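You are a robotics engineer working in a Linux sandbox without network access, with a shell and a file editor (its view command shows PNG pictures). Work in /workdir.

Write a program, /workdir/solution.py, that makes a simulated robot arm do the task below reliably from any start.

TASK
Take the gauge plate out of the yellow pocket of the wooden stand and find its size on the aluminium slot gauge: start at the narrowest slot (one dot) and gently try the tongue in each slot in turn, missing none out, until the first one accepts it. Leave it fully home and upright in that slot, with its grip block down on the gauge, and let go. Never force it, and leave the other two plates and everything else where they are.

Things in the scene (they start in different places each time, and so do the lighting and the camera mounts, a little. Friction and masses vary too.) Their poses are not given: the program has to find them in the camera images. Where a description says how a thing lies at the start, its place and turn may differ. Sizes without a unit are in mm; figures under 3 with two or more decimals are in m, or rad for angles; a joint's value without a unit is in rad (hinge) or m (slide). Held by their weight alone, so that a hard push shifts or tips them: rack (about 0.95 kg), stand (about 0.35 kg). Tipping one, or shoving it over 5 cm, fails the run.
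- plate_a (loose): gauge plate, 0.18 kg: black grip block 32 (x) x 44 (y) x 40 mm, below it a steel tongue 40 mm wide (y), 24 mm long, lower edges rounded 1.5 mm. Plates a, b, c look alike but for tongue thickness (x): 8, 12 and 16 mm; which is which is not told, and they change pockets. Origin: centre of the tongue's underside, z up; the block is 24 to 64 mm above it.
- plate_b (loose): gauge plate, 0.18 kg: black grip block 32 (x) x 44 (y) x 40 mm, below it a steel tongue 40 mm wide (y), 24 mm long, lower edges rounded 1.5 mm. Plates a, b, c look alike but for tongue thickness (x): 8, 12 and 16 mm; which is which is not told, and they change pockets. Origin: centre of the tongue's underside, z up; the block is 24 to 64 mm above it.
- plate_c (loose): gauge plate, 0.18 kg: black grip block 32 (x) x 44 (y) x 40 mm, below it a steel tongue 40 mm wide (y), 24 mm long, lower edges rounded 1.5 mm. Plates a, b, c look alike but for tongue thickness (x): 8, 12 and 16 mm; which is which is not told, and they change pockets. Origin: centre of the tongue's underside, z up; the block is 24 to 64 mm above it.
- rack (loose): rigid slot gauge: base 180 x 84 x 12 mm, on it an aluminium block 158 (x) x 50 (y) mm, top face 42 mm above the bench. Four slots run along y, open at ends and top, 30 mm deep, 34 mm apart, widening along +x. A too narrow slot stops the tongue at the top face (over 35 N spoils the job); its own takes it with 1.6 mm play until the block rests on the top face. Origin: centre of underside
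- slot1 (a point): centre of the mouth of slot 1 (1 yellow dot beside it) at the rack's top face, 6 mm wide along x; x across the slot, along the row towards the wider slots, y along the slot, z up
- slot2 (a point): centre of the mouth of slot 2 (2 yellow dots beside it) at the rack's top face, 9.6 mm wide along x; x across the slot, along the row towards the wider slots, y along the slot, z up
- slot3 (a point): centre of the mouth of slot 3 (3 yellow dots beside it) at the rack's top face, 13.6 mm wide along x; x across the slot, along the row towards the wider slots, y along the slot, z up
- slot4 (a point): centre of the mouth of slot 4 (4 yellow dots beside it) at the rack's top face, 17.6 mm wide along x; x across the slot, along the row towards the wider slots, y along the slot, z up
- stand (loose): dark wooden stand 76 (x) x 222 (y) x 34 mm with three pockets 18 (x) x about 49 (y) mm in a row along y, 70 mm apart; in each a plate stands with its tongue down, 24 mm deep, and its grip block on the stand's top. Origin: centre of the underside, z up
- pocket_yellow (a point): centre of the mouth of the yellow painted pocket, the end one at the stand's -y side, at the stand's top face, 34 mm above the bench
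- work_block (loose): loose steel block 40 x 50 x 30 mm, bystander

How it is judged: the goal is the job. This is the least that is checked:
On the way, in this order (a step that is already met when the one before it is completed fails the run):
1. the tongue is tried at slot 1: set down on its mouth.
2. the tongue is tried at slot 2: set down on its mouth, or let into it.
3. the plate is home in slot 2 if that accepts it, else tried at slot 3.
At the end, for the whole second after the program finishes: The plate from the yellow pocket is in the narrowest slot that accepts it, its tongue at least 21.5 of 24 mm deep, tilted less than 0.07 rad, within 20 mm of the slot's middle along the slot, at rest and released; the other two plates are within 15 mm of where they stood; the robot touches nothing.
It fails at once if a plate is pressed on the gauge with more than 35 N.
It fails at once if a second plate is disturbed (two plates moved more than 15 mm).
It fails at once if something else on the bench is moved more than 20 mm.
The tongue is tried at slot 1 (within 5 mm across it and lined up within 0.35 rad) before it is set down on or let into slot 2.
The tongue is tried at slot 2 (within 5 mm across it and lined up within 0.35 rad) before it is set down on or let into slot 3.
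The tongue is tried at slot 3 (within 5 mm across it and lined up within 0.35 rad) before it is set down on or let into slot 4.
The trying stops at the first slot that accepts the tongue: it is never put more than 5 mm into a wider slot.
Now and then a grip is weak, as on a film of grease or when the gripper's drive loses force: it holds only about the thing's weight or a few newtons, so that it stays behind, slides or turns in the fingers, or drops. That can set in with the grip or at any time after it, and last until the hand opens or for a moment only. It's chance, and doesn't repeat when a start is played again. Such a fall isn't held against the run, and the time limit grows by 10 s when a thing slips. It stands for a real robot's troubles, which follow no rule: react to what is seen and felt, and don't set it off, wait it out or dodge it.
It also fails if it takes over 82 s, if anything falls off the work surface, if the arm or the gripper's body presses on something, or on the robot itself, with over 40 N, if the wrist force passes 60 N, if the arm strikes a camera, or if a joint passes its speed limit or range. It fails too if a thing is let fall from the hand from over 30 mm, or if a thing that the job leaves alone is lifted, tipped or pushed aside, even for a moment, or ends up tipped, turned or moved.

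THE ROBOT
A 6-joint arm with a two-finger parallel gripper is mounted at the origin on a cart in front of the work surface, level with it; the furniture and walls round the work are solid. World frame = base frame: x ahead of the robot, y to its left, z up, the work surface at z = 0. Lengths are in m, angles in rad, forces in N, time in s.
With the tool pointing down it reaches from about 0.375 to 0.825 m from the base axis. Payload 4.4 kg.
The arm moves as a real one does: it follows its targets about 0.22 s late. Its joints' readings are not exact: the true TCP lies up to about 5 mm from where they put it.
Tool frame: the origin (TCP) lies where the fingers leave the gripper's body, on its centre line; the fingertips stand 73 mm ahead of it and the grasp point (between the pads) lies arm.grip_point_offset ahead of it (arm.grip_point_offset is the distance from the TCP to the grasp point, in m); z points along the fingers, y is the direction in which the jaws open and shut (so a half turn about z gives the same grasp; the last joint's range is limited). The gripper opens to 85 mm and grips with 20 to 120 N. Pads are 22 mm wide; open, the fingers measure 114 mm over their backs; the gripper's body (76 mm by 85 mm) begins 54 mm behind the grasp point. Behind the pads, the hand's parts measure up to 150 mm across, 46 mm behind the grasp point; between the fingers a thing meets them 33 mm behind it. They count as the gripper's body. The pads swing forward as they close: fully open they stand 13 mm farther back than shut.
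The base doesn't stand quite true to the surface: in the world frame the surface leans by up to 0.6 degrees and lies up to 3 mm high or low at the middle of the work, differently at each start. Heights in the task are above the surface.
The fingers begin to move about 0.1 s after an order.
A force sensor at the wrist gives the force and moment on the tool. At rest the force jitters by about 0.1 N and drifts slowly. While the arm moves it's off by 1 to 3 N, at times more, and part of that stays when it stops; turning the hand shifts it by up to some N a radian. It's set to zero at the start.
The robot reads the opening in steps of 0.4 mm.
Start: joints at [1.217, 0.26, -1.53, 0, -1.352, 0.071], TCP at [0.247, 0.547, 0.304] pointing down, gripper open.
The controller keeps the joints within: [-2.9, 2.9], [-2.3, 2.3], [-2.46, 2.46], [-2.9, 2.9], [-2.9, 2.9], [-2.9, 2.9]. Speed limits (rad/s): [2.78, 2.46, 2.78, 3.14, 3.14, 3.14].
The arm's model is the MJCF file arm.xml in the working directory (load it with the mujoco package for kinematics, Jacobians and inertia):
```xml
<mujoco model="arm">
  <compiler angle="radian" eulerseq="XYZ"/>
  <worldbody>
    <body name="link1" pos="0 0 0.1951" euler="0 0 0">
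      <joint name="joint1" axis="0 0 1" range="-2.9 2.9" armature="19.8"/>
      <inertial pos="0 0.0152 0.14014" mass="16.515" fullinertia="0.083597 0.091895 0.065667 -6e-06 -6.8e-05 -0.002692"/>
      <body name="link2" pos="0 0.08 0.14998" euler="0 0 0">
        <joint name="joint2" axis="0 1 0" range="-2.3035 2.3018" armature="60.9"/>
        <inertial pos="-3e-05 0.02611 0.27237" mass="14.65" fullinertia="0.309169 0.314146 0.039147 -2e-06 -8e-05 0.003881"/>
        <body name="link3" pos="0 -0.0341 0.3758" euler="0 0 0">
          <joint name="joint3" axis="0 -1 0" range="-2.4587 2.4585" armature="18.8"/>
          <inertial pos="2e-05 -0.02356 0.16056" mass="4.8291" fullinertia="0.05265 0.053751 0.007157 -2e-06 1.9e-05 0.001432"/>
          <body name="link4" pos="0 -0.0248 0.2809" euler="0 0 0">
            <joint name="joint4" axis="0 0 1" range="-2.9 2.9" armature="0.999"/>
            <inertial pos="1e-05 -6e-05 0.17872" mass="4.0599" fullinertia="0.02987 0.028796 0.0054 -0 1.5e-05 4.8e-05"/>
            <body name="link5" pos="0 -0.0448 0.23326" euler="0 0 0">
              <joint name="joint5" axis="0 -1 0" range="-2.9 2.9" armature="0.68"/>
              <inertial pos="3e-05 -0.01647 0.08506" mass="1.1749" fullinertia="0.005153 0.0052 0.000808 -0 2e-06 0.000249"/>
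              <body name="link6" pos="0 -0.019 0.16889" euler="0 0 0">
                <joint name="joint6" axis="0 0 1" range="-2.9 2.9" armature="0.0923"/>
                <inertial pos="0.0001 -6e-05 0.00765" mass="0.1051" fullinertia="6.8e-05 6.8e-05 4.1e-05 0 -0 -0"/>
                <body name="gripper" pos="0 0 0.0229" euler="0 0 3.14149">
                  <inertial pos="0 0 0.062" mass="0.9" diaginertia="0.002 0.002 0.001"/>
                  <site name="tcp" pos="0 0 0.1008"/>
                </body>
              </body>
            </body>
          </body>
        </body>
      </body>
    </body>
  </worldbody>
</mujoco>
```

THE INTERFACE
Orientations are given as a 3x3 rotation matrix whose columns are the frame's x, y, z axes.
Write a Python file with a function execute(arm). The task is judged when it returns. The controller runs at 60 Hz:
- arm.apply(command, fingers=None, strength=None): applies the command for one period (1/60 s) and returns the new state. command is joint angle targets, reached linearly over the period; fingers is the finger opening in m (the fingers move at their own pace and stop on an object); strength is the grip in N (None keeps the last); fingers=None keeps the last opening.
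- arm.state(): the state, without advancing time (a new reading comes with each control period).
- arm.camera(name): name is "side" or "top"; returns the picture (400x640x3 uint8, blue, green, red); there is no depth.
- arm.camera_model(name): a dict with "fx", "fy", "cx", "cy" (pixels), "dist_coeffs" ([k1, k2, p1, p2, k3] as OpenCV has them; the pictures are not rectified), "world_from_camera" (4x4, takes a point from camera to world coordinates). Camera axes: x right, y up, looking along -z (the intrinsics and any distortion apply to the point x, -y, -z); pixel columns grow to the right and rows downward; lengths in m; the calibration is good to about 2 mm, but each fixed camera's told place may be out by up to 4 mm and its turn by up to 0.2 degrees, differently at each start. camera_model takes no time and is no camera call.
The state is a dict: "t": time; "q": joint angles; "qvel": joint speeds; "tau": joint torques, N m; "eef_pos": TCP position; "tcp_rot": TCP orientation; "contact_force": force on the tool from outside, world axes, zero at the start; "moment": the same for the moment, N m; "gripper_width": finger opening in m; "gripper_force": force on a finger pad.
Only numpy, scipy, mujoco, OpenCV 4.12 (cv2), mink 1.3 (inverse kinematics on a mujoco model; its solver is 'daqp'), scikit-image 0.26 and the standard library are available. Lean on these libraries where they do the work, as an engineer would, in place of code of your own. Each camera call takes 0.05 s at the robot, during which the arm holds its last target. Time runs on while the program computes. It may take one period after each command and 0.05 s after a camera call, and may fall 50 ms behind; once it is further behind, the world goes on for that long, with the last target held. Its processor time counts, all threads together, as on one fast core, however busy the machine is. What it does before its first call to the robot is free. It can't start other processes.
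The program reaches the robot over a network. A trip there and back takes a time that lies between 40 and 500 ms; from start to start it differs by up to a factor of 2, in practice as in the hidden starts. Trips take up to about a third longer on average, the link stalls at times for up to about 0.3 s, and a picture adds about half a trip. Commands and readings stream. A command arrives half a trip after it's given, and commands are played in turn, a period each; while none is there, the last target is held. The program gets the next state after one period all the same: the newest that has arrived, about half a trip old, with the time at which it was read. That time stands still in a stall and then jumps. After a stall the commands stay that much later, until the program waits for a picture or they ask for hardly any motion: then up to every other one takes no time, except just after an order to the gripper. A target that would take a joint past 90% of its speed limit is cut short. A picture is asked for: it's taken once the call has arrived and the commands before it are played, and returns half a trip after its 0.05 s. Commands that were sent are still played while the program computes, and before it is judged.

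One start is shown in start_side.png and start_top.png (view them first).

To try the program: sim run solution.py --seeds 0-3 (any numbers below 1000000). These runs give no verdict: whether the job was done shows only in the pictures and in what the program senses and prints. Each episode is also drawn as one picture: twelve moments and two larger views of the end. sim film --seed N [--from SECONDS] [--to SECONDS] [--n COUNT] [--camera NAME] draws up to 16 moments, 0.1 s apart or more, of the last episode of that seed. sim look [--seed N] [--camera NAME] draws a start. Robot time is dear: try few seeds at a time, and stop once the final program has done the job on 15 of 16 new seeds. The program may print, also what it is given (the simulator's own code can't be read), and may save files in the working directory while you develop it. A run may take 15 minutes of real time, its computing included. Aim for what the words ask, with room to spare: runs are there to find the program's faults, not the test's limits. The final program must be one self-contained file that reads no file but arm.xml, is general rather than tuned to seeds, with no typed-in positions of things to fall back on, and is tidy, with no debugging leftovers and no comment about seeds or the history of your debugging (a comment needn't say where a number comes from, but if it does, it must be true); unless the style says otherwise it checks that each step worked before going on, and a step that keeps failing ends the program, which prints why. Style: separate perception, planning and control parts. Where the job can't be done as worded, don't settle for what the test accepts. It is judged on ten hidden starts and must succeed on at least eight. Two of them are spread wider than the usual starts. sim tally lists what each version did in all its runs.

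View /workdir/start_side.png

View /workdir/start_top.png

```bash
cd /workdir; ls -la; cat arm.xml; sim --help; nproc; python -V
```

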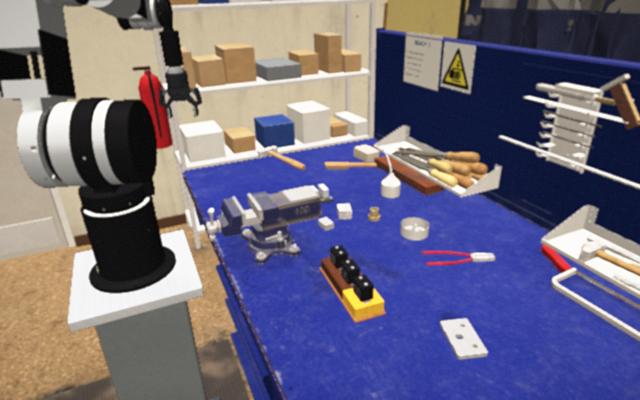

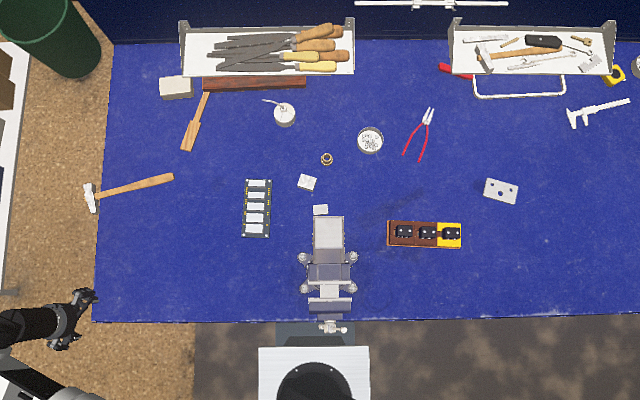

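```text
total 868
drwxr-xr-x  3 agent agent   4096 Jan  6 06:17 .
drwxr-xr-x 23 root  root    4096 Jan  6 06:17 ..
-rw-r--r--  1 agent agent   2074 Jan  1  1970 arm.xml
drwxr-xr-x  2 agent agent   4096 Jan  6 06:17 pics
-rw-r--r--  1 agent agent 399971 Jan  1  1970 start_side.png
-rw-r--r--  1 agent agent 467173 Jan  1  1970 start_top.png
<mujoco model="arm">
  <compiler angle="radian" eulerseq="XYZ"/>
  <worldbody>
    <body name="link1" pos="0 0 0.1951" euler="0 0 0">
      <joint name="joint1" axis="0 0 1" range="-2.9 2.9" armature="19.8"/>
      <inertial pos="0 0.0152 0.14014" mass="16.515" fullinertia="0.083597 0.091895 0.065667 -6e-06 -6.8e-05 -0.002692"/>
      <body name="link2" pos="0 0.08 0.14998" euler="0 0 0">
        <joint name="joint2" axis="0 1 0" range="-2.3035 2.3018" armature="60.9"/>
        <inertial pos="-3e-05 0.02611 0.27237" mass="14.65" fullinertia="0.309169 0.314146 0.039147 -2e-06 -8e-05 0.003881"/>
        <body name="link3" pos="0 -0.0341 0.3758" euler="0 0 0">
          <joint name="joint3" axis="0 -1 0" range="-2.4587 2.4585" armature="18.8"/>
          <inertial pos="2e-05 -0.02356 0.16056" mass="4.8291" fullinertia="0.05265 0.053751 0.007157 -2e-06 1.9e-05 0.001432"/>
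          <body name="link4" pos="0 -0.0248 0.2809" euler="0 0 0">
            <joint name="joint4" axis="0 0 1" range="-2.9 2.9" armature="0.999"/>
            <inertial pos="1e-05 -6e-05 0.17872" mass="4.0599" fullinertia="0.02987 0.028796 0.0054 -0 1.5e-05 4.8e-05"/>
            <body name="link5" pos="0 -0.0448 0.23326" euler="0 0 0">
              <joint name="joint5" axis="0 -1 0" range="-2.9 2.9" armature="0.68"/>
              <inertial pos="3e-05 -0.01647 0.08506" mass="1.1749" fullinertia="0.005153 0.0052 0.000808 -0 2e-06 0.000249"/>
              <body name="link6" pos="0 -0.019 0.16889" euler="0 0 0">
                <joint name="joint6" axis="0 0 1" range="-2.9 2.9" armature="0.0923"/>
                <inertial pos="0.0001 -6e-05 0.00765" mass="0.1051" fullinertia="6.8e-05 6.8e-05 4.1e-05 0 -0 -0"/>
                <body name="gripper" pos="0 0 0.0229" euler="0 0 3.14149">
                  <inertial pos="0 0 0.062" mass="0.9" diaginertia="0.002 0.002 0.001"/>
                  <site name="tcp" pos="0 0 0.1008"/>
                </body>
              </body>
            </body>
          </body>
        </body>
      </body>
    </body>
  </worldbody>
</mujoco>usage: sim [-h] {run,look,film,tally} ...

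positional arguments:
  {run,look,film,tally}

options:
  -h, --help            show this help message and exit
4
Python 3.13.15
```

```bash
cd /workdir; sim run --help; sim look --help; sim film --help; for s in 1 2 3 4 5 6; do sim look --seed $s; done; ls pics
```

```text
usage: sim run [-h] [--seeds SEEDS] [--film] program

positional arguments:
  program

options:
  -h, --help     show this help message and exit
  --seeds SEEDS
  --film
usage: sim look [-h] [--seed SEED] [--camera CAMERA]

options:
  -h, --help       show this help message and exit
  --seed SEED
  --camera CAMERA
usage: sim film [-h] [--seed SEED] [--from START] [--to STOP] [--n N]
                [--camera CAMERA]

options:
  -h, --help       show this help message and exit
  --seed SEED
  --from START
  --to STOP
  --n N
  --camera CAMERA
picture: /workdir/pics/look_1.png
picture: /workdir/pics/look_2.png
picture: /workdir/pics/look_3.png
picture: /workdir/pics/look_4.png
picture: /workdir/pics/look_5.png
picture: /workdir/pics/look_6.png
look_1.png
look_2.png
look_3.png
look_4.png
look_5.png
look_6.png
```

```bash
cd /workdir; python -c "
import cv2
print(cv2.imread('pics/look_1.png').shape)"
mkdir -p dev; cat > dev/snap.py <<'E'
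import numpy as np, cv2, pickle, time
def execute(arm):
    d={}
    for n in ('top','side'):
        d[n]=[arm.camera(n) for _ in range(3)]
        d[n+'_m']=arm.camera_model(n)
    d['s']=arm.state(); d['off']=arm.grip_point_offset
    print(d['top_m'],d['side_m'],d['s'],d['off'],[a for a in dir(arm) if a[0]!='_'])
    import glob
    pickle.dump(d,open('/workdir/dev/snap_%d.pkl'%len(glob.glob('/workdir/dev/snap_*.pkl')),'wb'))
E
sim run dev/snap.py --seeds 0; ls dev
```

View /workdir/pics/look_1.png

```text
(400, 640, 3)
seed 0: ran (2.62 s)
  peaks (forces smoothed over 0.04 s; joint_speed as a share of its limit): {'wrist_N': 0.02, 'joint_speed': 0.0}
  printed:
    {'fx': 457.8141799211719, 'fy': 457.8141799211719, 'cx': 315.56342202768724, 'cy': 198.53878713910447, 'dist_coeffs': array([-0.07012058,  0.        ,  0.        ,  0.        ,  0.        ]), 'world_from_camera': array([[ 0.0040079 ,  0.98288957, -0.18415221,  0.33002647],
           [-0.99998738,  0.00338172, -0.0037143 ,  0.00815208],
           [-0.003028  ,  0.18416477,  0.98289072,  1.35178707],
           [ 0.        ,  0.        ,  0.        ,  1.        ]])} {'fx': 437.5940120647549, 'fy': 437.5940120647549, 'cx': 321.3296022334521, 'cy': 199.67510171316167, 'dist_coeffs': array([-0.00435493,  0.        ,  0.        ,  0.        ,  0.        ]), 'world_from_camera': array([[ 0.89672355,  0.20881716, -0.39023362,  0.0447198 ],
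           [-0.44201314,  0.37748234, -0.81371461, -1.08034269],
           [-0.02261128,  0.90216544,  0.43079723,  0.62674705],
           [ 0.        ,  0.        ,  0.        ,  1.        ]])} {'t': 1.2583, 'q': array([ 1.21720270e+00,  2.60504276e-01, -1.53044608e+00,  7.77167370e-05,
           -1.35170085e+00,  7.12997341e-02]), 'qvel': array([ 0.00103337, -0.00021232, -0.00087602,  0.00022115, -0.00074025,
           -0.00146194]), 'tau': array([-9.16476070e-02, -5.64860773e+01,  5.19857777e+01, -1.28965994e+00,
           -9.34312771e-02, -1.21073335e-02]), 'eef_pos': array([0.24718857, 0.54644518, 0.30332369]), 'tcp_rot': array([[ 4.12147707e-01,  9.11116939e-01, -4.37709364e-04],
           [ 9.11116426e-01, -4.12147939e-01, -9.66789051e-04],
           [-1.06125889e-03, -3.44300432e-07, -9.99999437e-01]]), 'contact_force': array([ 0.02237805,  0.00936744, -0.01499817]), 'moment': array([-2.75393541e-03, -1.37195599e-04, -1.64314771e-05]), 'gripper_force': 0.0, 'gripper_width': 0.08556} 0.0539 ['Unreachable', 'apply', 'camera', 'camera_model', 'grip_point_offset', 'state']
1 run
snap.py
snap_0.pkl
```

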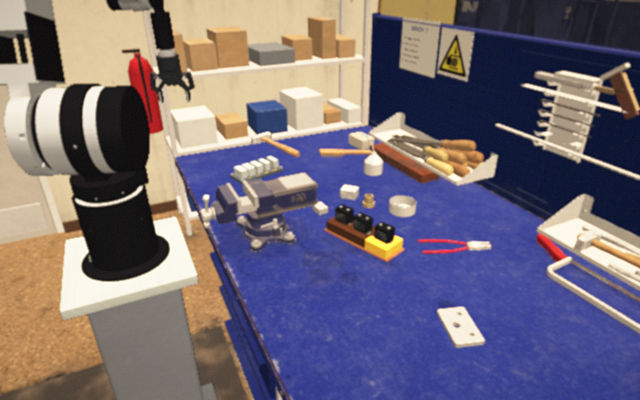

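```bash
cd /workdir; mkdir -p dev/top dev/side; for s in $(seq 0 23); do sim look --seed $s --camera top >/dev/null; cp $(ls -t pics/look* | head -1) dev/top/$s.png;  sim look --seed $s --camera side >/dev/null; cp $(ls -t pics/look* | head -1) dev/side/$s.png; done; python -c "
import cv2,numpy as np
I=[cv2.imread(f'dev/top/{s}.png')[80:340,130:550] for s in range(24)]
cv2.imwrite('dev/m.png',np.vstack([np.hstack(I[i:i+4]) for i in range(0,24,4)]))
I=[cv2.imread(f'dev/side/{s}.png')[120:380,130:550] for s in range(24)]
cv2.imwrite('dev/m2.png',np.vstack([np.hstack(I[i:i+4]) for i in range(0,24,4)]))
"
```

View /workdir/dev/m.png

View /workdir/dev/m2.png

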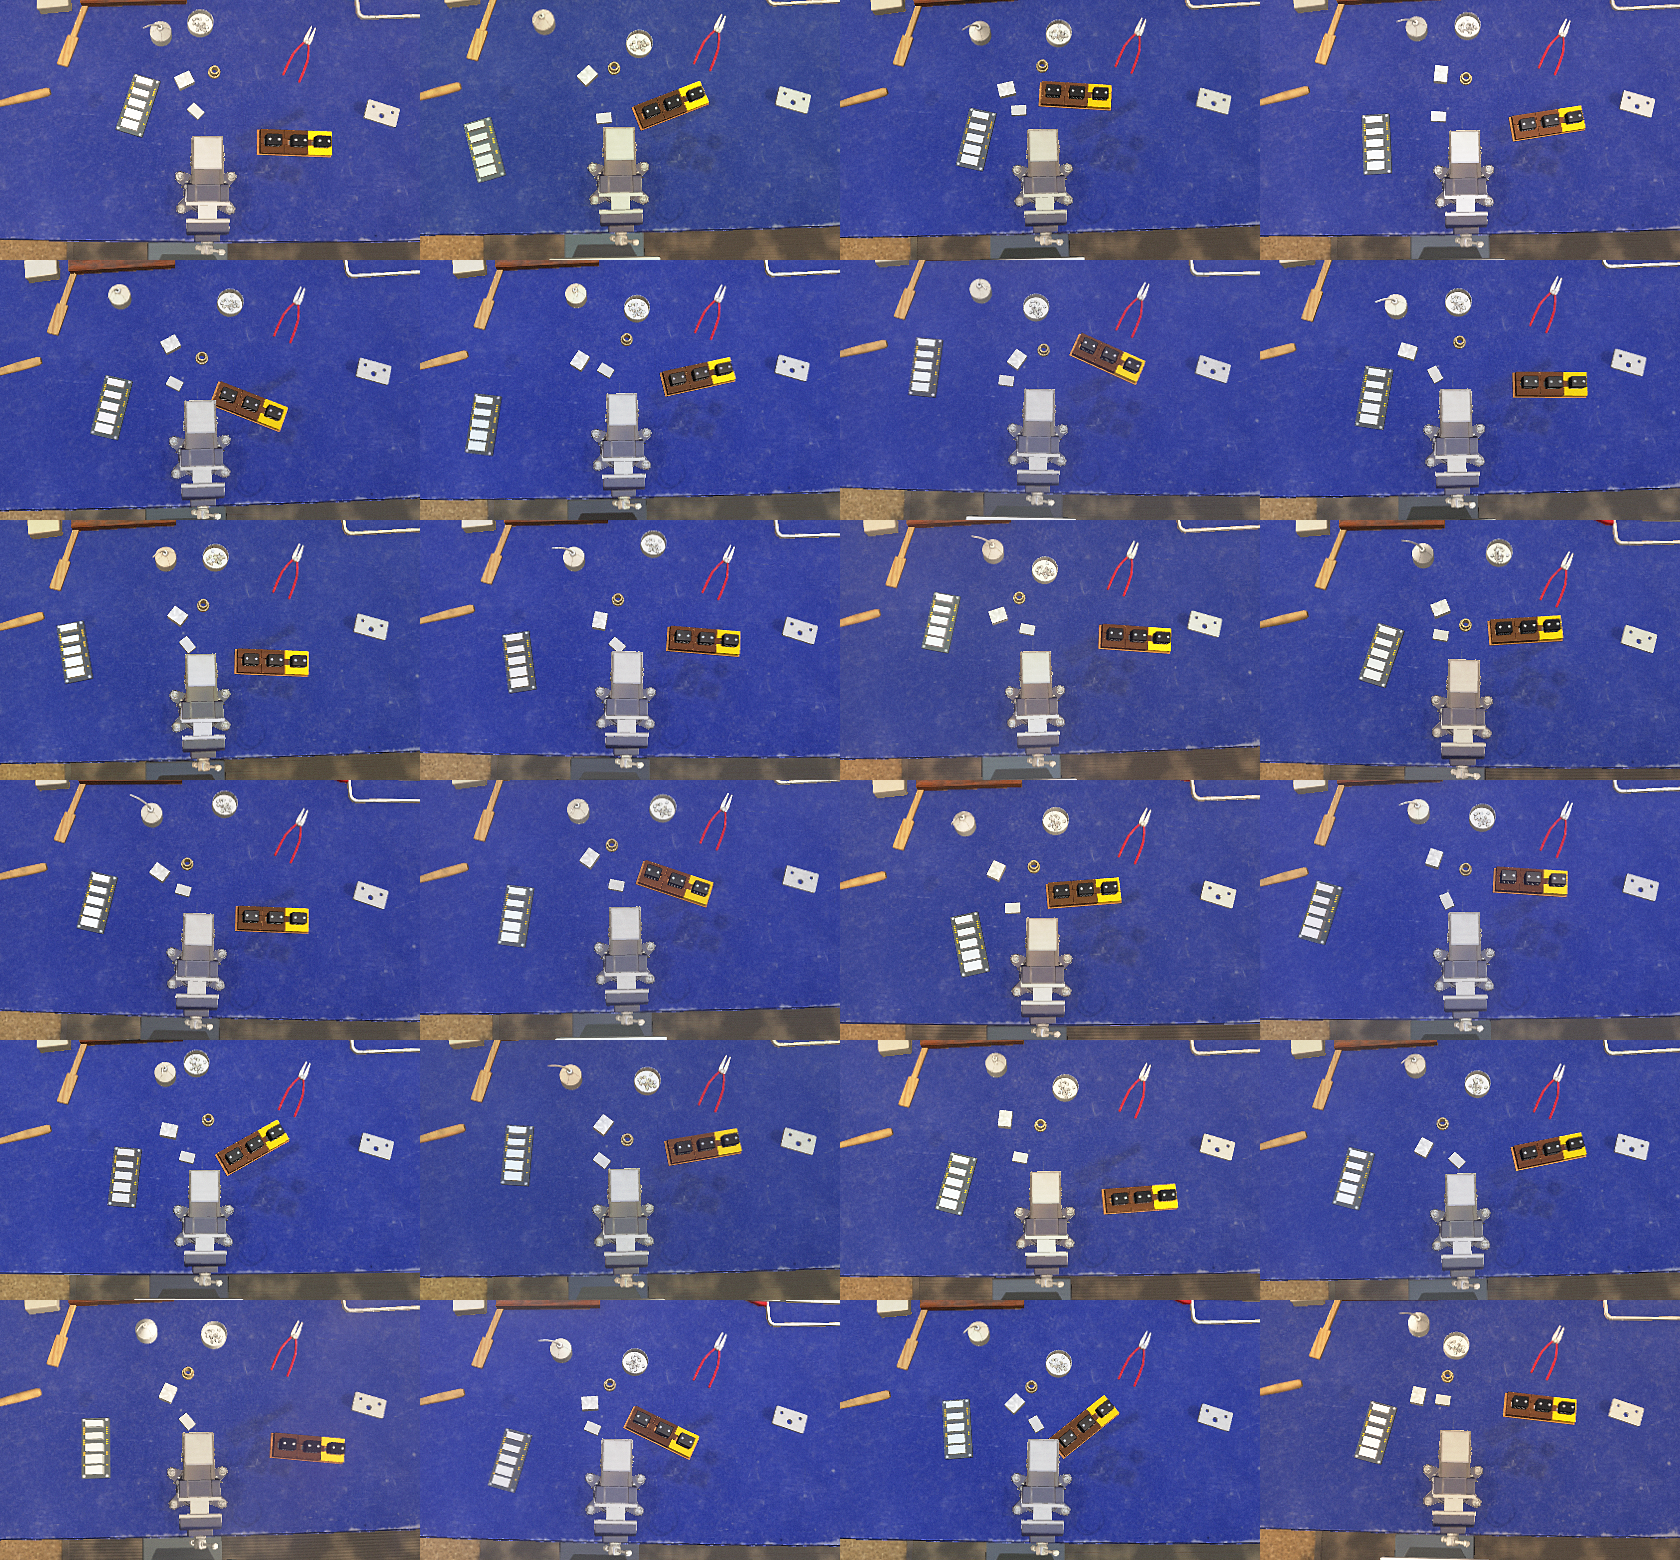

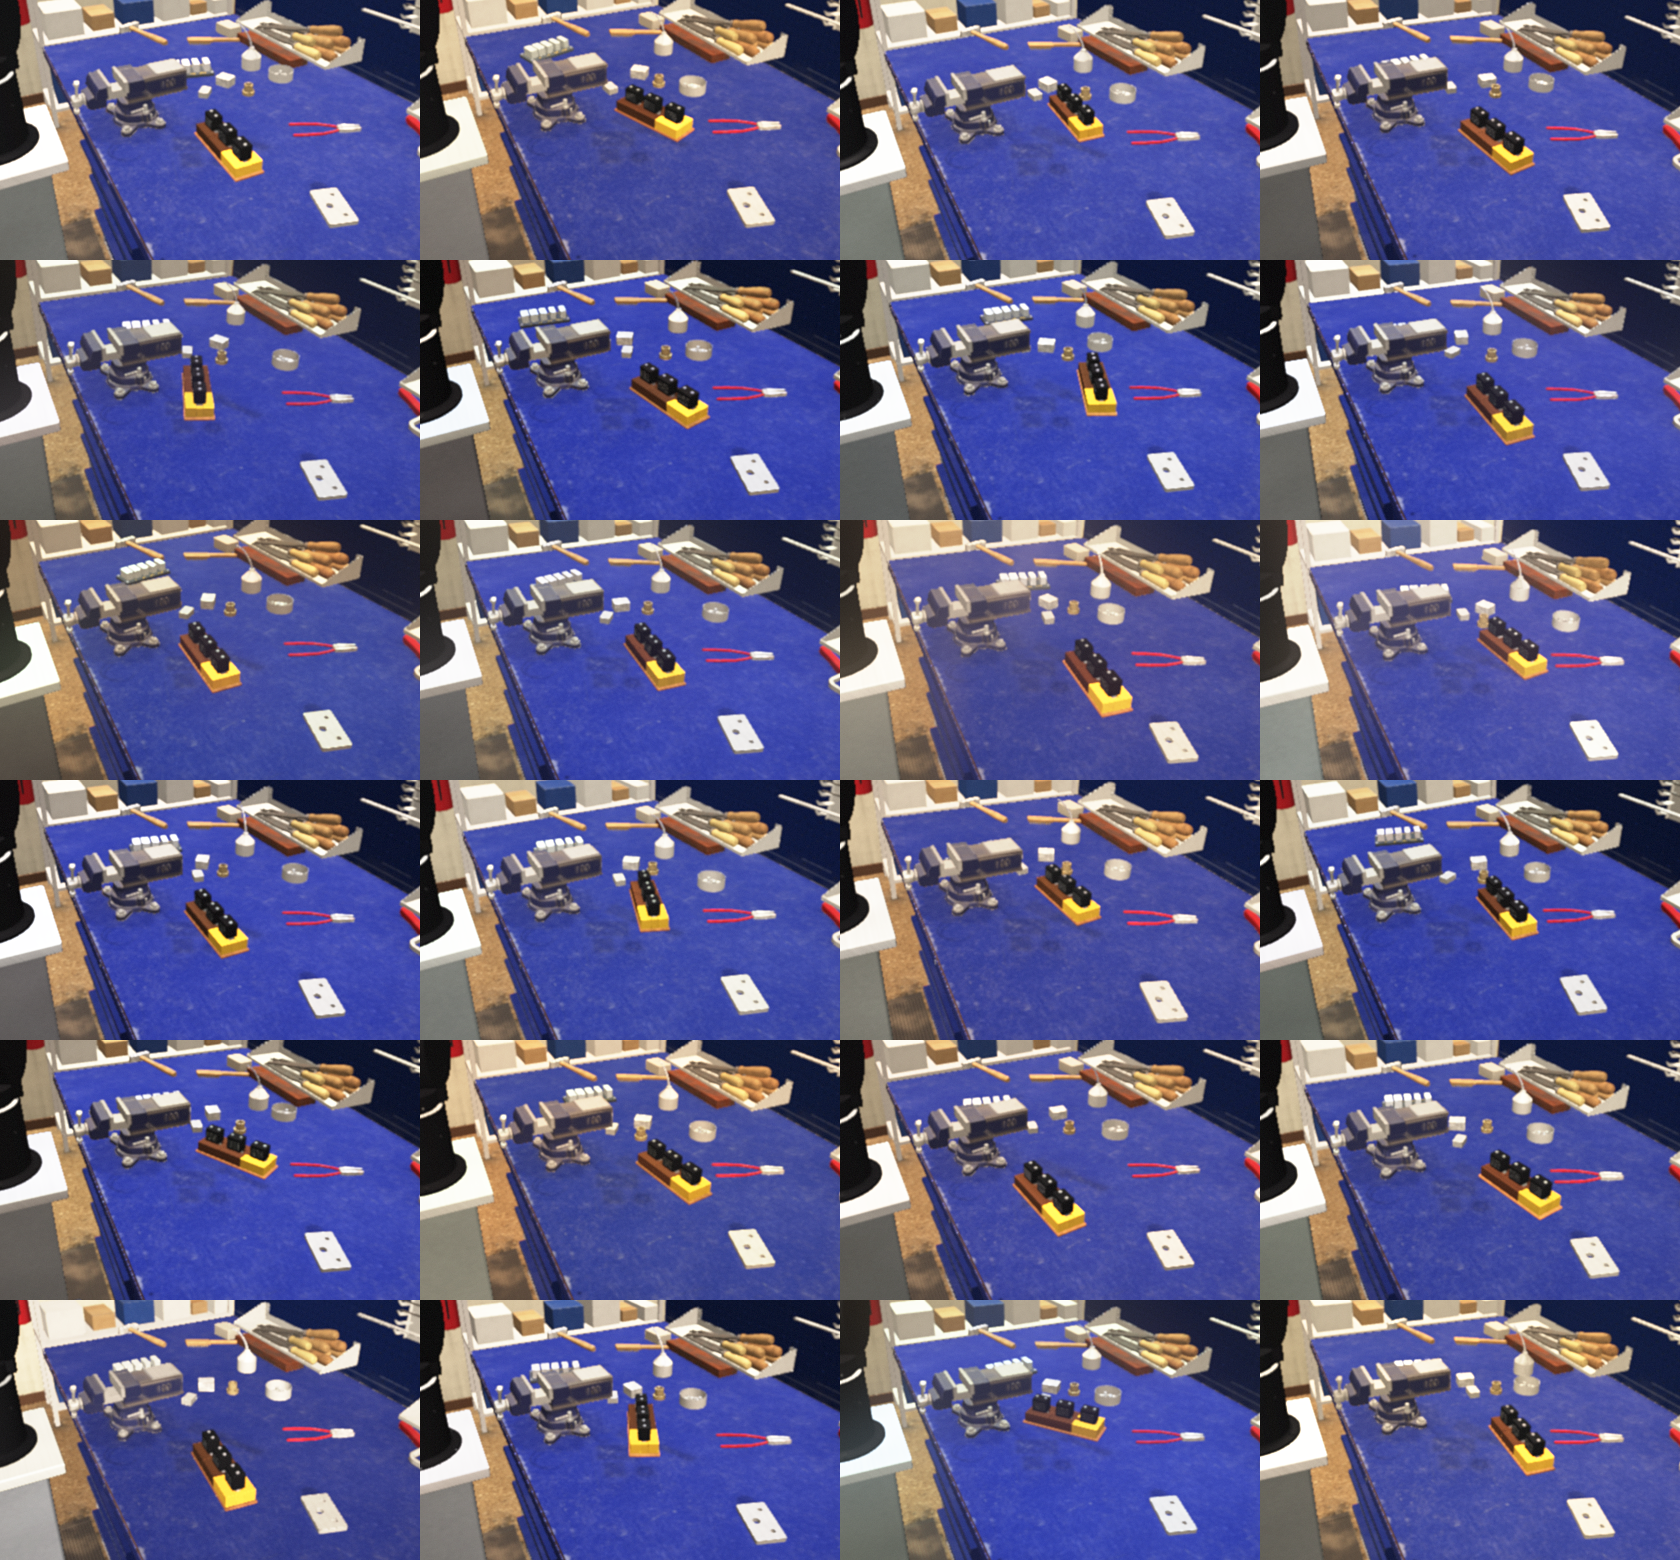

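```bash
cd /workdir; python -c "
import cv2,numpy as np,pickle
d=pickle.load(open('dev/snap_0.pkl','rb'))
z=lambda a,k=8:cv2.resize(a,None,fx=k,fy=k,interpolation=cv2.INTER_NEAREST)
t=d['top'][0];t2=np.mean(d['top'],0).astype(np.uint8)
print(np.std(np.array(d['top'],float),0).mean())
a=np.hstack([z(t[145:225,235:305]),z(t[185:265,380:470])])
b=np.hstack([z(t2[145:225,235:305]),z(d['side'][0][222:302,315:405])])
cv2.imwrite('dev/m.png',np.vstack([a,b]))
"
```

View /workdir/dev/m.png

```text
1.9910242219202396
```

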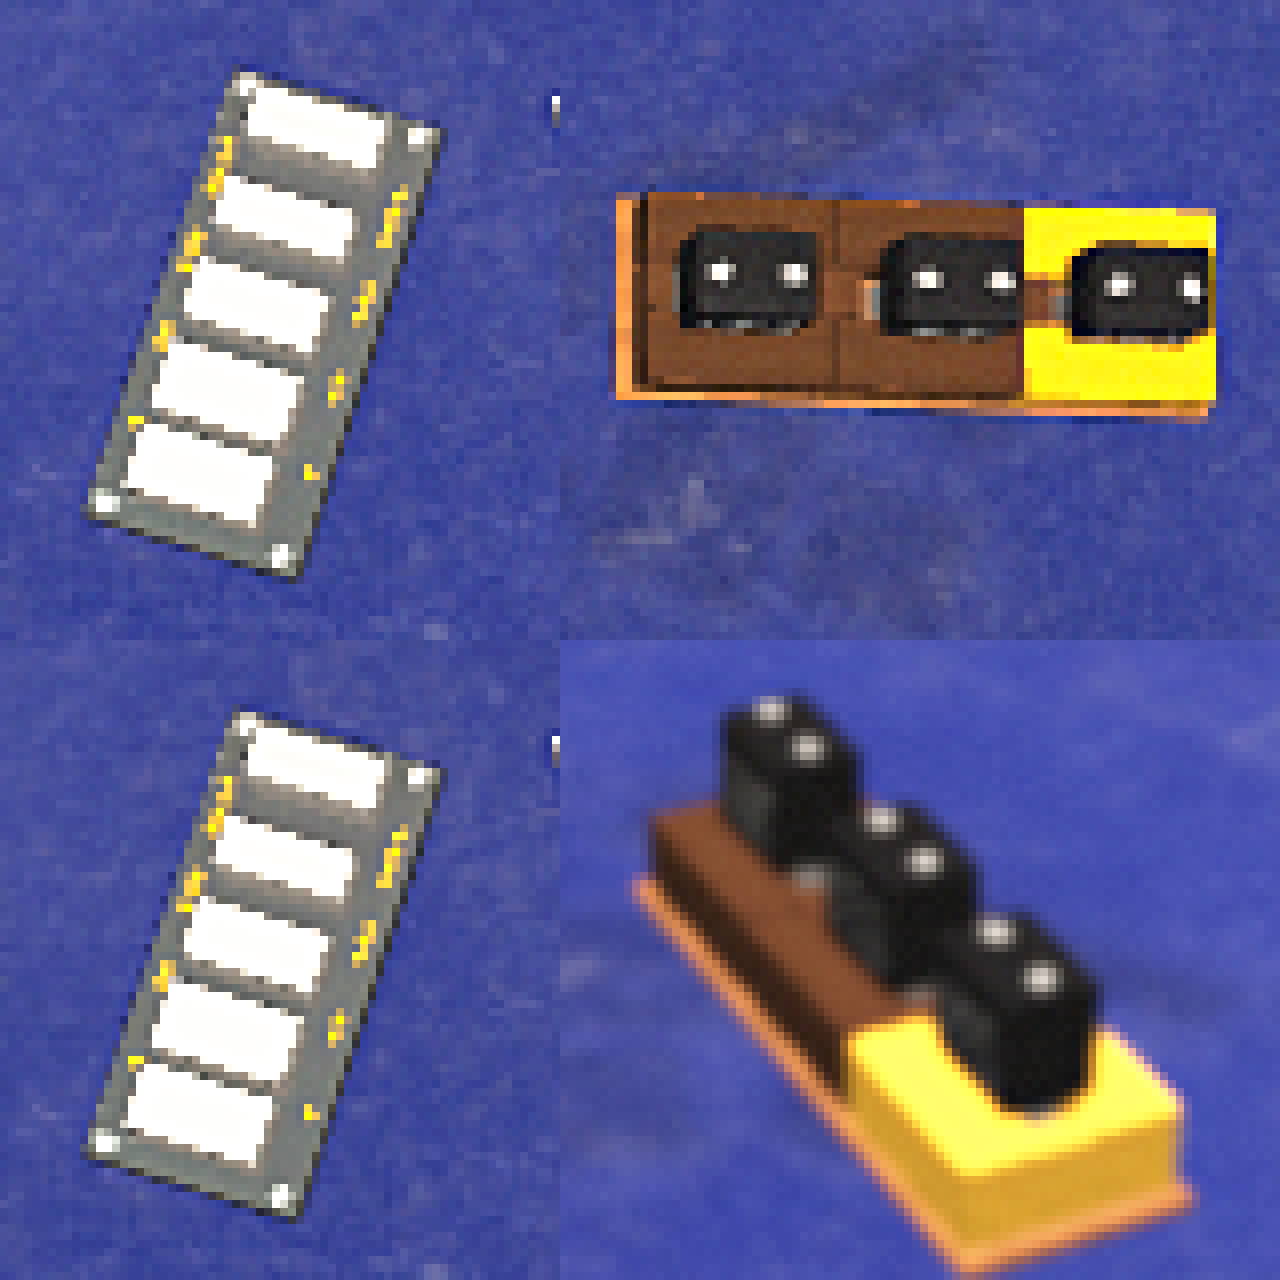

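```bash
cd /workdir; cat > dev/perc.py <<'E'
import cv2, numpy as np
from dataclasses import dataclass
from scipy import ndimage, optimize, special

SLOT_X = (-0.051, -0.017, 0.017, 0.051)
SLOT_WIDTH = (0.006, 0.0096, 0.0136, 0.0176)
RACK_HALF = (0.079, 0.025)
RACK_TOP = 0.042
STAND_TOP = 0.034
POCKET_PITCH = 0.070
TONGUE_LENGTH = 0.024
BLOCK = (0.032, 0.044, 0.040)
SCREW_Y = 0.013
class Failure(Exception): pass

@dataclass
class Pose:
    xy: np.ndarray
    yaw: float
    @property
    def axes(self):
        c, s = np.cos(self.yaw), np.sin(self.yaw)
        return np.array([[c, -s], [s, c]])
    def to_world(self, local):
        return self.xy + np.asarray(local) @ self.axes.T
    def to_local(self, world):
        return (np.asarray(world) - self.xy) @ self.axes

class View:
    def __init__(self, image, model):
        self.image = image.astype(np.float32)
        self.K = np.array([[model["fx"], 0, model["cx"]], [0, model["fy"], model["cy"]], [0, 0, 1]])
        self.dist = np.asarray(model["dist_coeffs"], float)
        pose = np.asarray(model["world_from_camera"])
        self.rot = pose[:3, :3] * [1, -1, -1]
        self.origin = pose[:3, 3]
    def pixels(self, xy, z):
        xy = np.asarray(xy, float)
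        points = np.column_stack([xy.reshape(-1, 2), np.full(xy.size // 2, z)])
        uv, _ = cv2.projectPoints((points - self.origin) @ self.rot, np.zeros(3), np.zeros(3), self.K, self.dist)
        return uv.reshape(xy.shape)
    def on_plane(self, uv, z):
        uv = np.asarray(uv, float)
        rays = cv2.undistortPoints(uv.reshape(-1, 1, 2), self.K, self.dist).reshape(-1, 2)
        rays = np.column_stack([rays, np.ones(len(rays))]) @ self.rot.T
        return (self.origin[:2] + rays[:, :2] * (z - self.origin[2]) / rays[:, 2:]).reshape(uv.shape)
    def sample(self, xy, z):
        uv = self.pixels(xy, z).astype(np.float32)
        return cv2.remap(self.image, uv, None, cv2.INTER_LINEAR)
    def patch(self, centre, radius, z):
        u, v = np.round(self.pixels(centre, z)).astype(int)
        ...
def grid(xs, ys):
    return np.stack(np.meshgrid(xs, ys, indexing="ij"), -1)
E
python - <<'E'
import sys; sys.path.insert(0,'dev')
from perc import *
import pickle
d=pickle.load(open('dev/snap_0.pkl','rb'))
v=View(np.mean(d['top'],0),d['top_m']); s=View(np.mean(d['side'],0),d['side_m'])
for uv in [(380+(720-560)/8,185+270/8),(380+(795-560)/8,185+272/8),(380+(928-560)/8,185+278/8),(380+(1002-560)/8,185+280/8),(380+(1118-560)/8,185+285/8),(380+(1192-560)/8,185+288/8)]:
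    print(v.on_plane(np.array(uv)-.5,.074))
def tri(a,b):
    zs=np.linspace(0,.3,301); e=[np.linalg.norm(v.on_plane(a,z)-s.on_plane(b,z)) for z in zs]; i=np.argmin(e); return v.on_plane(a,zs[i]),zs[i],e[i]
print(tri((380+(1192-560)/8-.5,185+288/8-.5),(315+(1040-560)/8-.5,222+(976-640)/8-.5)))
z=lambda a,k=4:cv2.resize(a,None,fx=k,fy=k,interpolation=cv2.INTER_CUBIC)
cv2.imwrite('dev/m.png',np.hstack([z(d['top'][0][100:340,260:400]),z(d['side'][0][100:340,180:440])]))
E
```

View /workdir/dev/m.png

```text
[ 0.51364551 -0.22414307]
[ 0.51299625 -0.25071018]
[ 0.51096038 -0.2978871 ]
[ 0.51029861 -0.32421445]
[ 0.50858682 -0.36555782]
[ 0.50755603 -0.39200672]
(array([ 0.50755603, -0.39200672]), np.float64(0.074), np.float64(0.004519602311705783))
```

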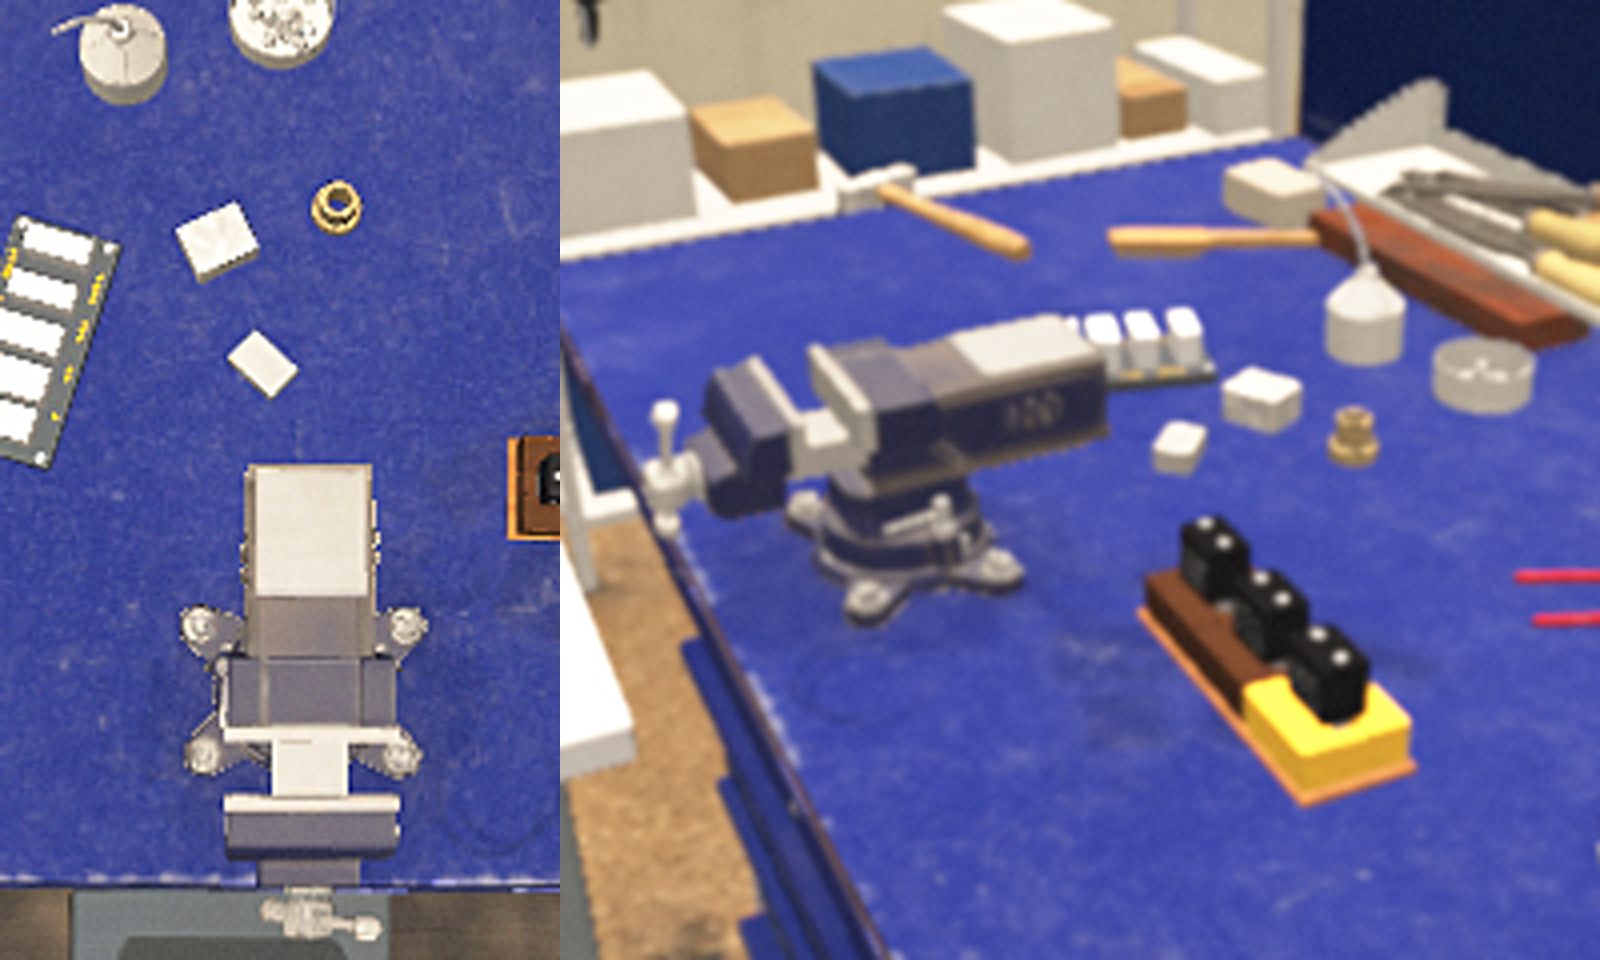

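```bash
cd /workdir; python - <<'E'
import re
s=open('dev/perc.py').read()
s=s[:s.index('    def patch')]+'''
    def patch(self, centre, radius, z):
        """The pixels round a point of the plane at height z: their places on it and their colours."""
        box = self.pixels(centre + radius * np.array([[1, 1], [1, -1], [-1, 1], [-1, -1]]), z)
        height, width = self.image.shape[:2]
        u0, v0 = np.maximum(box.min(0).astype(int), 0)
        u1, v1 = np.minimum(box.max(0).astype(int) + 2, (width, height))
        uv = grid(np.arange(u0, u1), np.arange(v0, v1)).reshape(-1, 2)
        return self.on_plane(uv, z), self.image[uv[:, 1], uv[:, 0]]

def grid(xs, ys):
    return np.stack(np.meshgrid(xs, ys, indexing="ij"), -1)

def soft_box(local, centre, half, blur):
    inside = special.expit((np.asarray(half) - np.abs(local - centre)) / blur)
    return inside[..., 0] * inside[..., 1]

def rack_pattern(local, blur):
    """1 on the five bright lands between and beside the slots, 0 elsewhere."""
    edges = [-RACK_HALF[0]]
    for x, width in zip(SLOT_X, SLOT_WIDTH):
        edges += [x - width / 2, x + width / 2]
    edges.append(RACK_HALF[0])
    return sum(soft_box(local, ((a + b) / 2, 0), ((b - a) / 2, RACK_HALF[1]), blur)
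               for a, b in zip(edges[::2], edges[1::2]))

def plate_pattern(local, blur):
    """1 on the two screw heads in the top of a grip block, 0 elsewhere."""
    distance = np.hypot(local[..., 0], np.abs(local[..., 1]) - SCREW_Y)
    return special.expit((SCREW_RADIUS - distance) / blur)

def fit_pattern(view, pattern, guess, half, z, blur):
    """Refine a pose by fitting a bright pattern to the pixels; returns it with the correlation."""
    xy, colour = view.patch(guess.xy, np.hypot(*half), z)
    near = np.all(np.abs(guess.to_local(xy)) < half, axis=1)
    xy, white = xy[near], colour[near].min(axis=1)
    def drawn(p):
        return pattern(Pose(p[:2], p[2]).to_local(xy), blur)
    start = [*guess.xy, guess.yaw, white.min(), np.ptp(white)]
    p = optimize.least_squares(lambda p: p[3] + p[4] * drawn(p) - white, start,
                               x_scale=[1e-3, 1e-3, 1e-2, 10, 10], max_nfev=25).x
    return Pose(p[:2], p[2]), np.corrcoef(drawn(p), white)[0, 1]

CELL=0.003
BENCH = grid(np.arange(0.25, 0.95, CELL), np.arange(-0.75, 0.75, CELL))
SCREW_RADIUS=0.0035

def find_rack(view):
    white = view.sample(BENCH, RACK_TOP).min(axis=2)
    span = np.arange(-30, 31) * CELL
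    best = (-1, None)
    for yaw in np.arange(0, np.pi, np.pi / 30):
        template = rack_pattern(Pose(np.zeros(2), yaw).to_local(grid(span, span)), 0.0015)
        match = cv2.matchTemplate(white, template.astype(np.float32), cv2.TM_CCOEFF_NORMED)
        _, score, _, (j, i) = cv2.minMaxLoc(match)
        if score > best[0]:
            best = (score, Pose(BENCH[i + 30, j + 30], yaw))
    fits = [fit_pattern(view, rack_pattern, Pose(best[1].xy, best[1].yaw + turn), (0.088, 0.031), RACK_TOP, 0.0007)
            for turn in (0, np.pi)]
    pose, score = max(fits, key=lambda fit: fit[1])
    print('rack %.2f'%best[0], np.round([f[1] for f in fits],3),end=' ')
    return pose

def stand_colours(colour):
    b, g, r = np.moveaxis(colour, -1, 0)
    yellow = (r > 130) & (g > 0.72 * r) & (b < 0.45 * g)
    wood = (r > 50) & (r < 190) & (g < 0.75 * r) & (g > 0.4 * r) & (b < 0.6 * r)
    return yellow, wood

def find_stand(view):
    """Pose of the yellow pocket; its y axis points along the stand towards the other pockets."""
    yellow, wood = stand_colours(view.sample(BENCH, STAND_TOP))
    labels, count = ndimage.label(ndimage.binary_closing(yellow, iterations=7) | yellow)
    best = (0, None)
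    for label in range(1, count + 1):
        area = yellow & (labels == label)
        if area.sum() * CELL ** 2 < 0.001:
            continue
        centre = np.array(cv2.minAreaRect(BENCH[area].astype(np.float32))[0])
        near = BENCH[wood & (np.linalg.norm(BENCH - centre, axis=2) < 0.2)]
        for yaw in np.arange(-np.pi, np.pi, 0.02):
            pose = Pose(centre, yaw)
            score = soft_box(pose.to_local(near), (0, 1.5 * POCKET_PITCH), (0.038, POCKET_PITCH), 0.002).sum()
            if score > best[0]:
                best = (score, pose)
    print('stand %.4f'%(best[0]*CELL**2),end=' ')
    return best[1]

def find_plate(view, around, z, reach):
    """The upright plate whose top, at height z, lies within reach of the given pose."""
    cell = 0.001
    span = np.arange(-18, 19) * cell
    area = np.arange(-reach - 0.018, reach + 0.0185, cell)
    places = around.to_world(grid(area, area))
    bright = view.sample(places, z).min(axis=2)
    best = (-1, None)
    for turn in np.arange(-0.3, 0.31, 0.1):
        template = plate_pattern(Pose(np.zeros(2), turn).to_local(grid(span[7:-7], span)), 0.001)
        _, score, _, (j, i) = cv2.minMaxLoc(cv2.matchTemplate(bright, template.astype(np.float32), cv2.TM_CCOEFF_NORMED))
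        if score > best[0]:
            best = (score, Pose(places[i + 11, j + 18], around.yaw + turn))
    pose, score = fit_pattern(view, plate_pattern, best[1], (0.010, 0.020), z, 0.0008)
    print('plate %.2f %.2f'%(best[0],score),end=' ')
    return pose
'''
open('dev/perc.py','w').write(s)
E
cat > dev/tp.py <<'E'
import sys; sys.path.insert(0,'dev')
from perc import *
import pickle,time
d=pickle.load(open('dev/snap_0.pkl','rb'))
v=View(np.mean(d['top'],0),d['top_m']); s=View(np.mean(d['side'],0),d['side_m'])
def tri(a,b):
    zs=np.linspace(0,.3,301); e=[np.linalg.norm(v.on_plane(a,z)-s.on_plane(b,z)) for z in zs]; i=np.argmin(e); return v.on_plane(a,zs[i]),zs[i],e[i]
print(tri((260+372/4, 100+465/4),(180+(1105-560)/4, 100+355/4)),tri((260+400/4,100+735/4),(180+(865-560)/4, 100+400/4)),tri((260+52/4,100+30/4),(180+(1310-560)/4,100+160/4)))
cv2.setNumThreads(1)
for k in range(24):
    v=View(cv2.imread(f'dev/top/{k}.png'),d['top_m']); t=time.process_time()
    r=find_rack(v); st=find_stand(v); p=find_plate(v,st,.074,.02)
    print(k,r.xy.round(3),round(r.yaw,3),st.xy.round(3),round(st.yaw,2),(st.to_local(p.xy)*1000).round(1),round(p.yaw-st.yaw,3),'%.2fs'%(time.process_time()-t))
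E
python dev/tp.py
```

```text
(array([ 0.50966063, -0.08782087]), np.float64(0.137), np.float64(0.0032357110575805315)) (array([ 0.33124237, -0.10310457]), np.float64(0.151), np.float64(0.0012696189263960269)) (array([0.80548608, 0.13039819]), np.float64(0.168), np.float64(0.0014511078118423658))
rack 0.86 [0.736 0.958] stand 0.0064 plate 0.96 0.97 0 [0.623 0.157] 5.988 [ 0.507 -0.378] -0.02 [ 1.4 -0.9] -0.031 1.09s
rack 0.92 [0.927 0.68 ] stand 0.0061 plate 0.98 0.98 1 [0.488 0.373] 0.297 [ 0.647 -0.246] 0.38 [ 0.1 -1.7] -0.004 0.99s
rack 0.86 [0.71  0.936] stand 0.0064 plate 0.96 0.97 2 [0.52  0.161] 6.072 [ 0.647 -0.206] -0.02 [1.1 1.8] -0.024 0.99s
rack 0.93 [0.939 0.707] stand 0.0060 plate 0.95 0.96 3 [0.505 0.219] 0.071 [ 0.579 -0.356] 0.18 [-0.7 -0.7] 0.013 0.99s
rack 0.86 [0.715 0.964] stand 0.0063 plate 0.96 0.96 4 [0.496 0.233] 6.062 [ 0.473 -0.237] -0.36 [3.2 0.4] 0.0 0.98s
rack 0.89 [0.949 0.734] stand 0.0058 plate 0.92 0.95 5 [0.445 0.374] -0.111 [ 0.602 -0.327] 0.24 [ 1.7 -1.6] -0.051 1.03s
rack 0.90 [0.961 0.743] stand 0.0039 plate 0.95 0.96 6 [0.617 0.315] -0.087 [ 0.614 -0.293] -0.4 [ 0.7 -2.3] -0.026 1.00s
rack 0.85 [0.705 0.936] stand 0.0061 plate 0.95 0.96 7 [0.525 0.225] 6.142 [ 0.563 -0.366] 0.02 [ 0.8 -1.4] -0.023 1.04s
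rack 0.95 [0.952 0.717] stand 0.0063 plate 0.97 0.97 8 [0.542 0.345] 0.203 [ 0.508 -0.308] -0.02 [ 1.2 -1.1] -0.009 1.01s
rack 0.92 [0.943 0.713] stand 0.0059 plate 0.94 0.96 9 [0.512 0.271] 0.158 [ 0.57  -0.345] -0.04 [ 0.5 -0.3] -0.071 1.06s
rack 0.86 [0.728 0.946] stand 0.0056 plate 0.95 0.95 10 [0.632 0.269] 6.105 [ 0.577 -0.379] -0.06 [ 1.1 -1.3] -0.0 0.99s
rack 0.86 [0.723 0.959] stand 0.0060 plate 0.96 0.97 11 [0.534 0.205] 5.985 [ 0.612 -0.293] 0.1 [ 2.2 -1.5] -0.032 1.00s
rack 0.87 [0.719 0.942] stand 0.0064 plate 0.95 0.95 12 [0.571 0.278] 6.069 [ 0.516 -0.309] -0.02 [ 1.3 -0.3] -0.006 1.03s
rack 0.88 [0.962 0.726] stand 0.0057 plate 0.96 0.97 13 [0.529 0.282] -0.114 [ 0.603 -0.258] -0.32 [ 2.1 -2. ] -0.019 0.97s
rack 0.94 [0.959 0.727] stand 0.0063 plate 0.95 0.96 14 [0.447 0.178] 0.217 [ 0.604 -0.228] 0.1 [ 2.5 -0.9] -0.007 1.01s
rack 0.85 [0.716 0.962] stand 0.0047 plate 0.94 0.95 15 [0.54  0.388] 6.02 [ 0.628 -0.31 ] -0.04 [ 2.6 -1. ] -0.015 0.99s
rack 0.90 [0.936 0.708] stand 0.0061 plate 0.95 0.97 16 [0.527 0.195] -0.084 [ 0.65  -0.246] 0.54 [ 1.4 -2.4] -0.031 0.98s
rack 0.93 [0.941 0.714] stand 0.0053 plate 0.96 0.97 17 [0.592 0.279] -0.055 [ 0.629 -0.347] 0.18 [ 1.5 -1.4] 0.003 0.98s
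rack 0.85 [0.712 0.923] stand 0.0063 plate 0.95 0.98 18 [0.507 0.22 ] 6.043 [ 0.467 -0.39 ] 0.1 [1.5 0.4] -0.066 1.01s
rack 0.86 [0.712 0.94 ] stand 0.0058 plate 0.98 0.98 19 [0.523 0.287] 6.044 [ 0.616 -0.361] 0.2 [ 3.  -1.9] 0.001 0.99s
rack 0.91 [0.92  0.703] stand 0.0008 plate 0.96 0.97 20 [0.493 0.279] 0.04 [ 0.487 -0.414] -0.08 [ 1.1 -3.4] -0.02 0.93s
rack 0.85 [0.714 0.956] stand 0.0051 plate 0.95 0.95 21 [0.458 0.295] 6.021 [ 0.51  -0.213] -0.44 [ 0.6 -1.2] -0.005 1.02s
rack 0.93 [0.934 0.721] stand 0.0059 plate 0.96 0.96 22 [0.551 0.218] 0.082 [ 0.601 -0.212] 0.68 [ 0.2 -3. ] -0.022 0.98s
rack 0.86 [0.728 0.955] stand 0.0060 plate 0.95 0.96 23 [0.54  0.221] 6.031 [ 0.605 -0.335] -0.1 [ 1.6 -1.7] -0.007 0.99s
```

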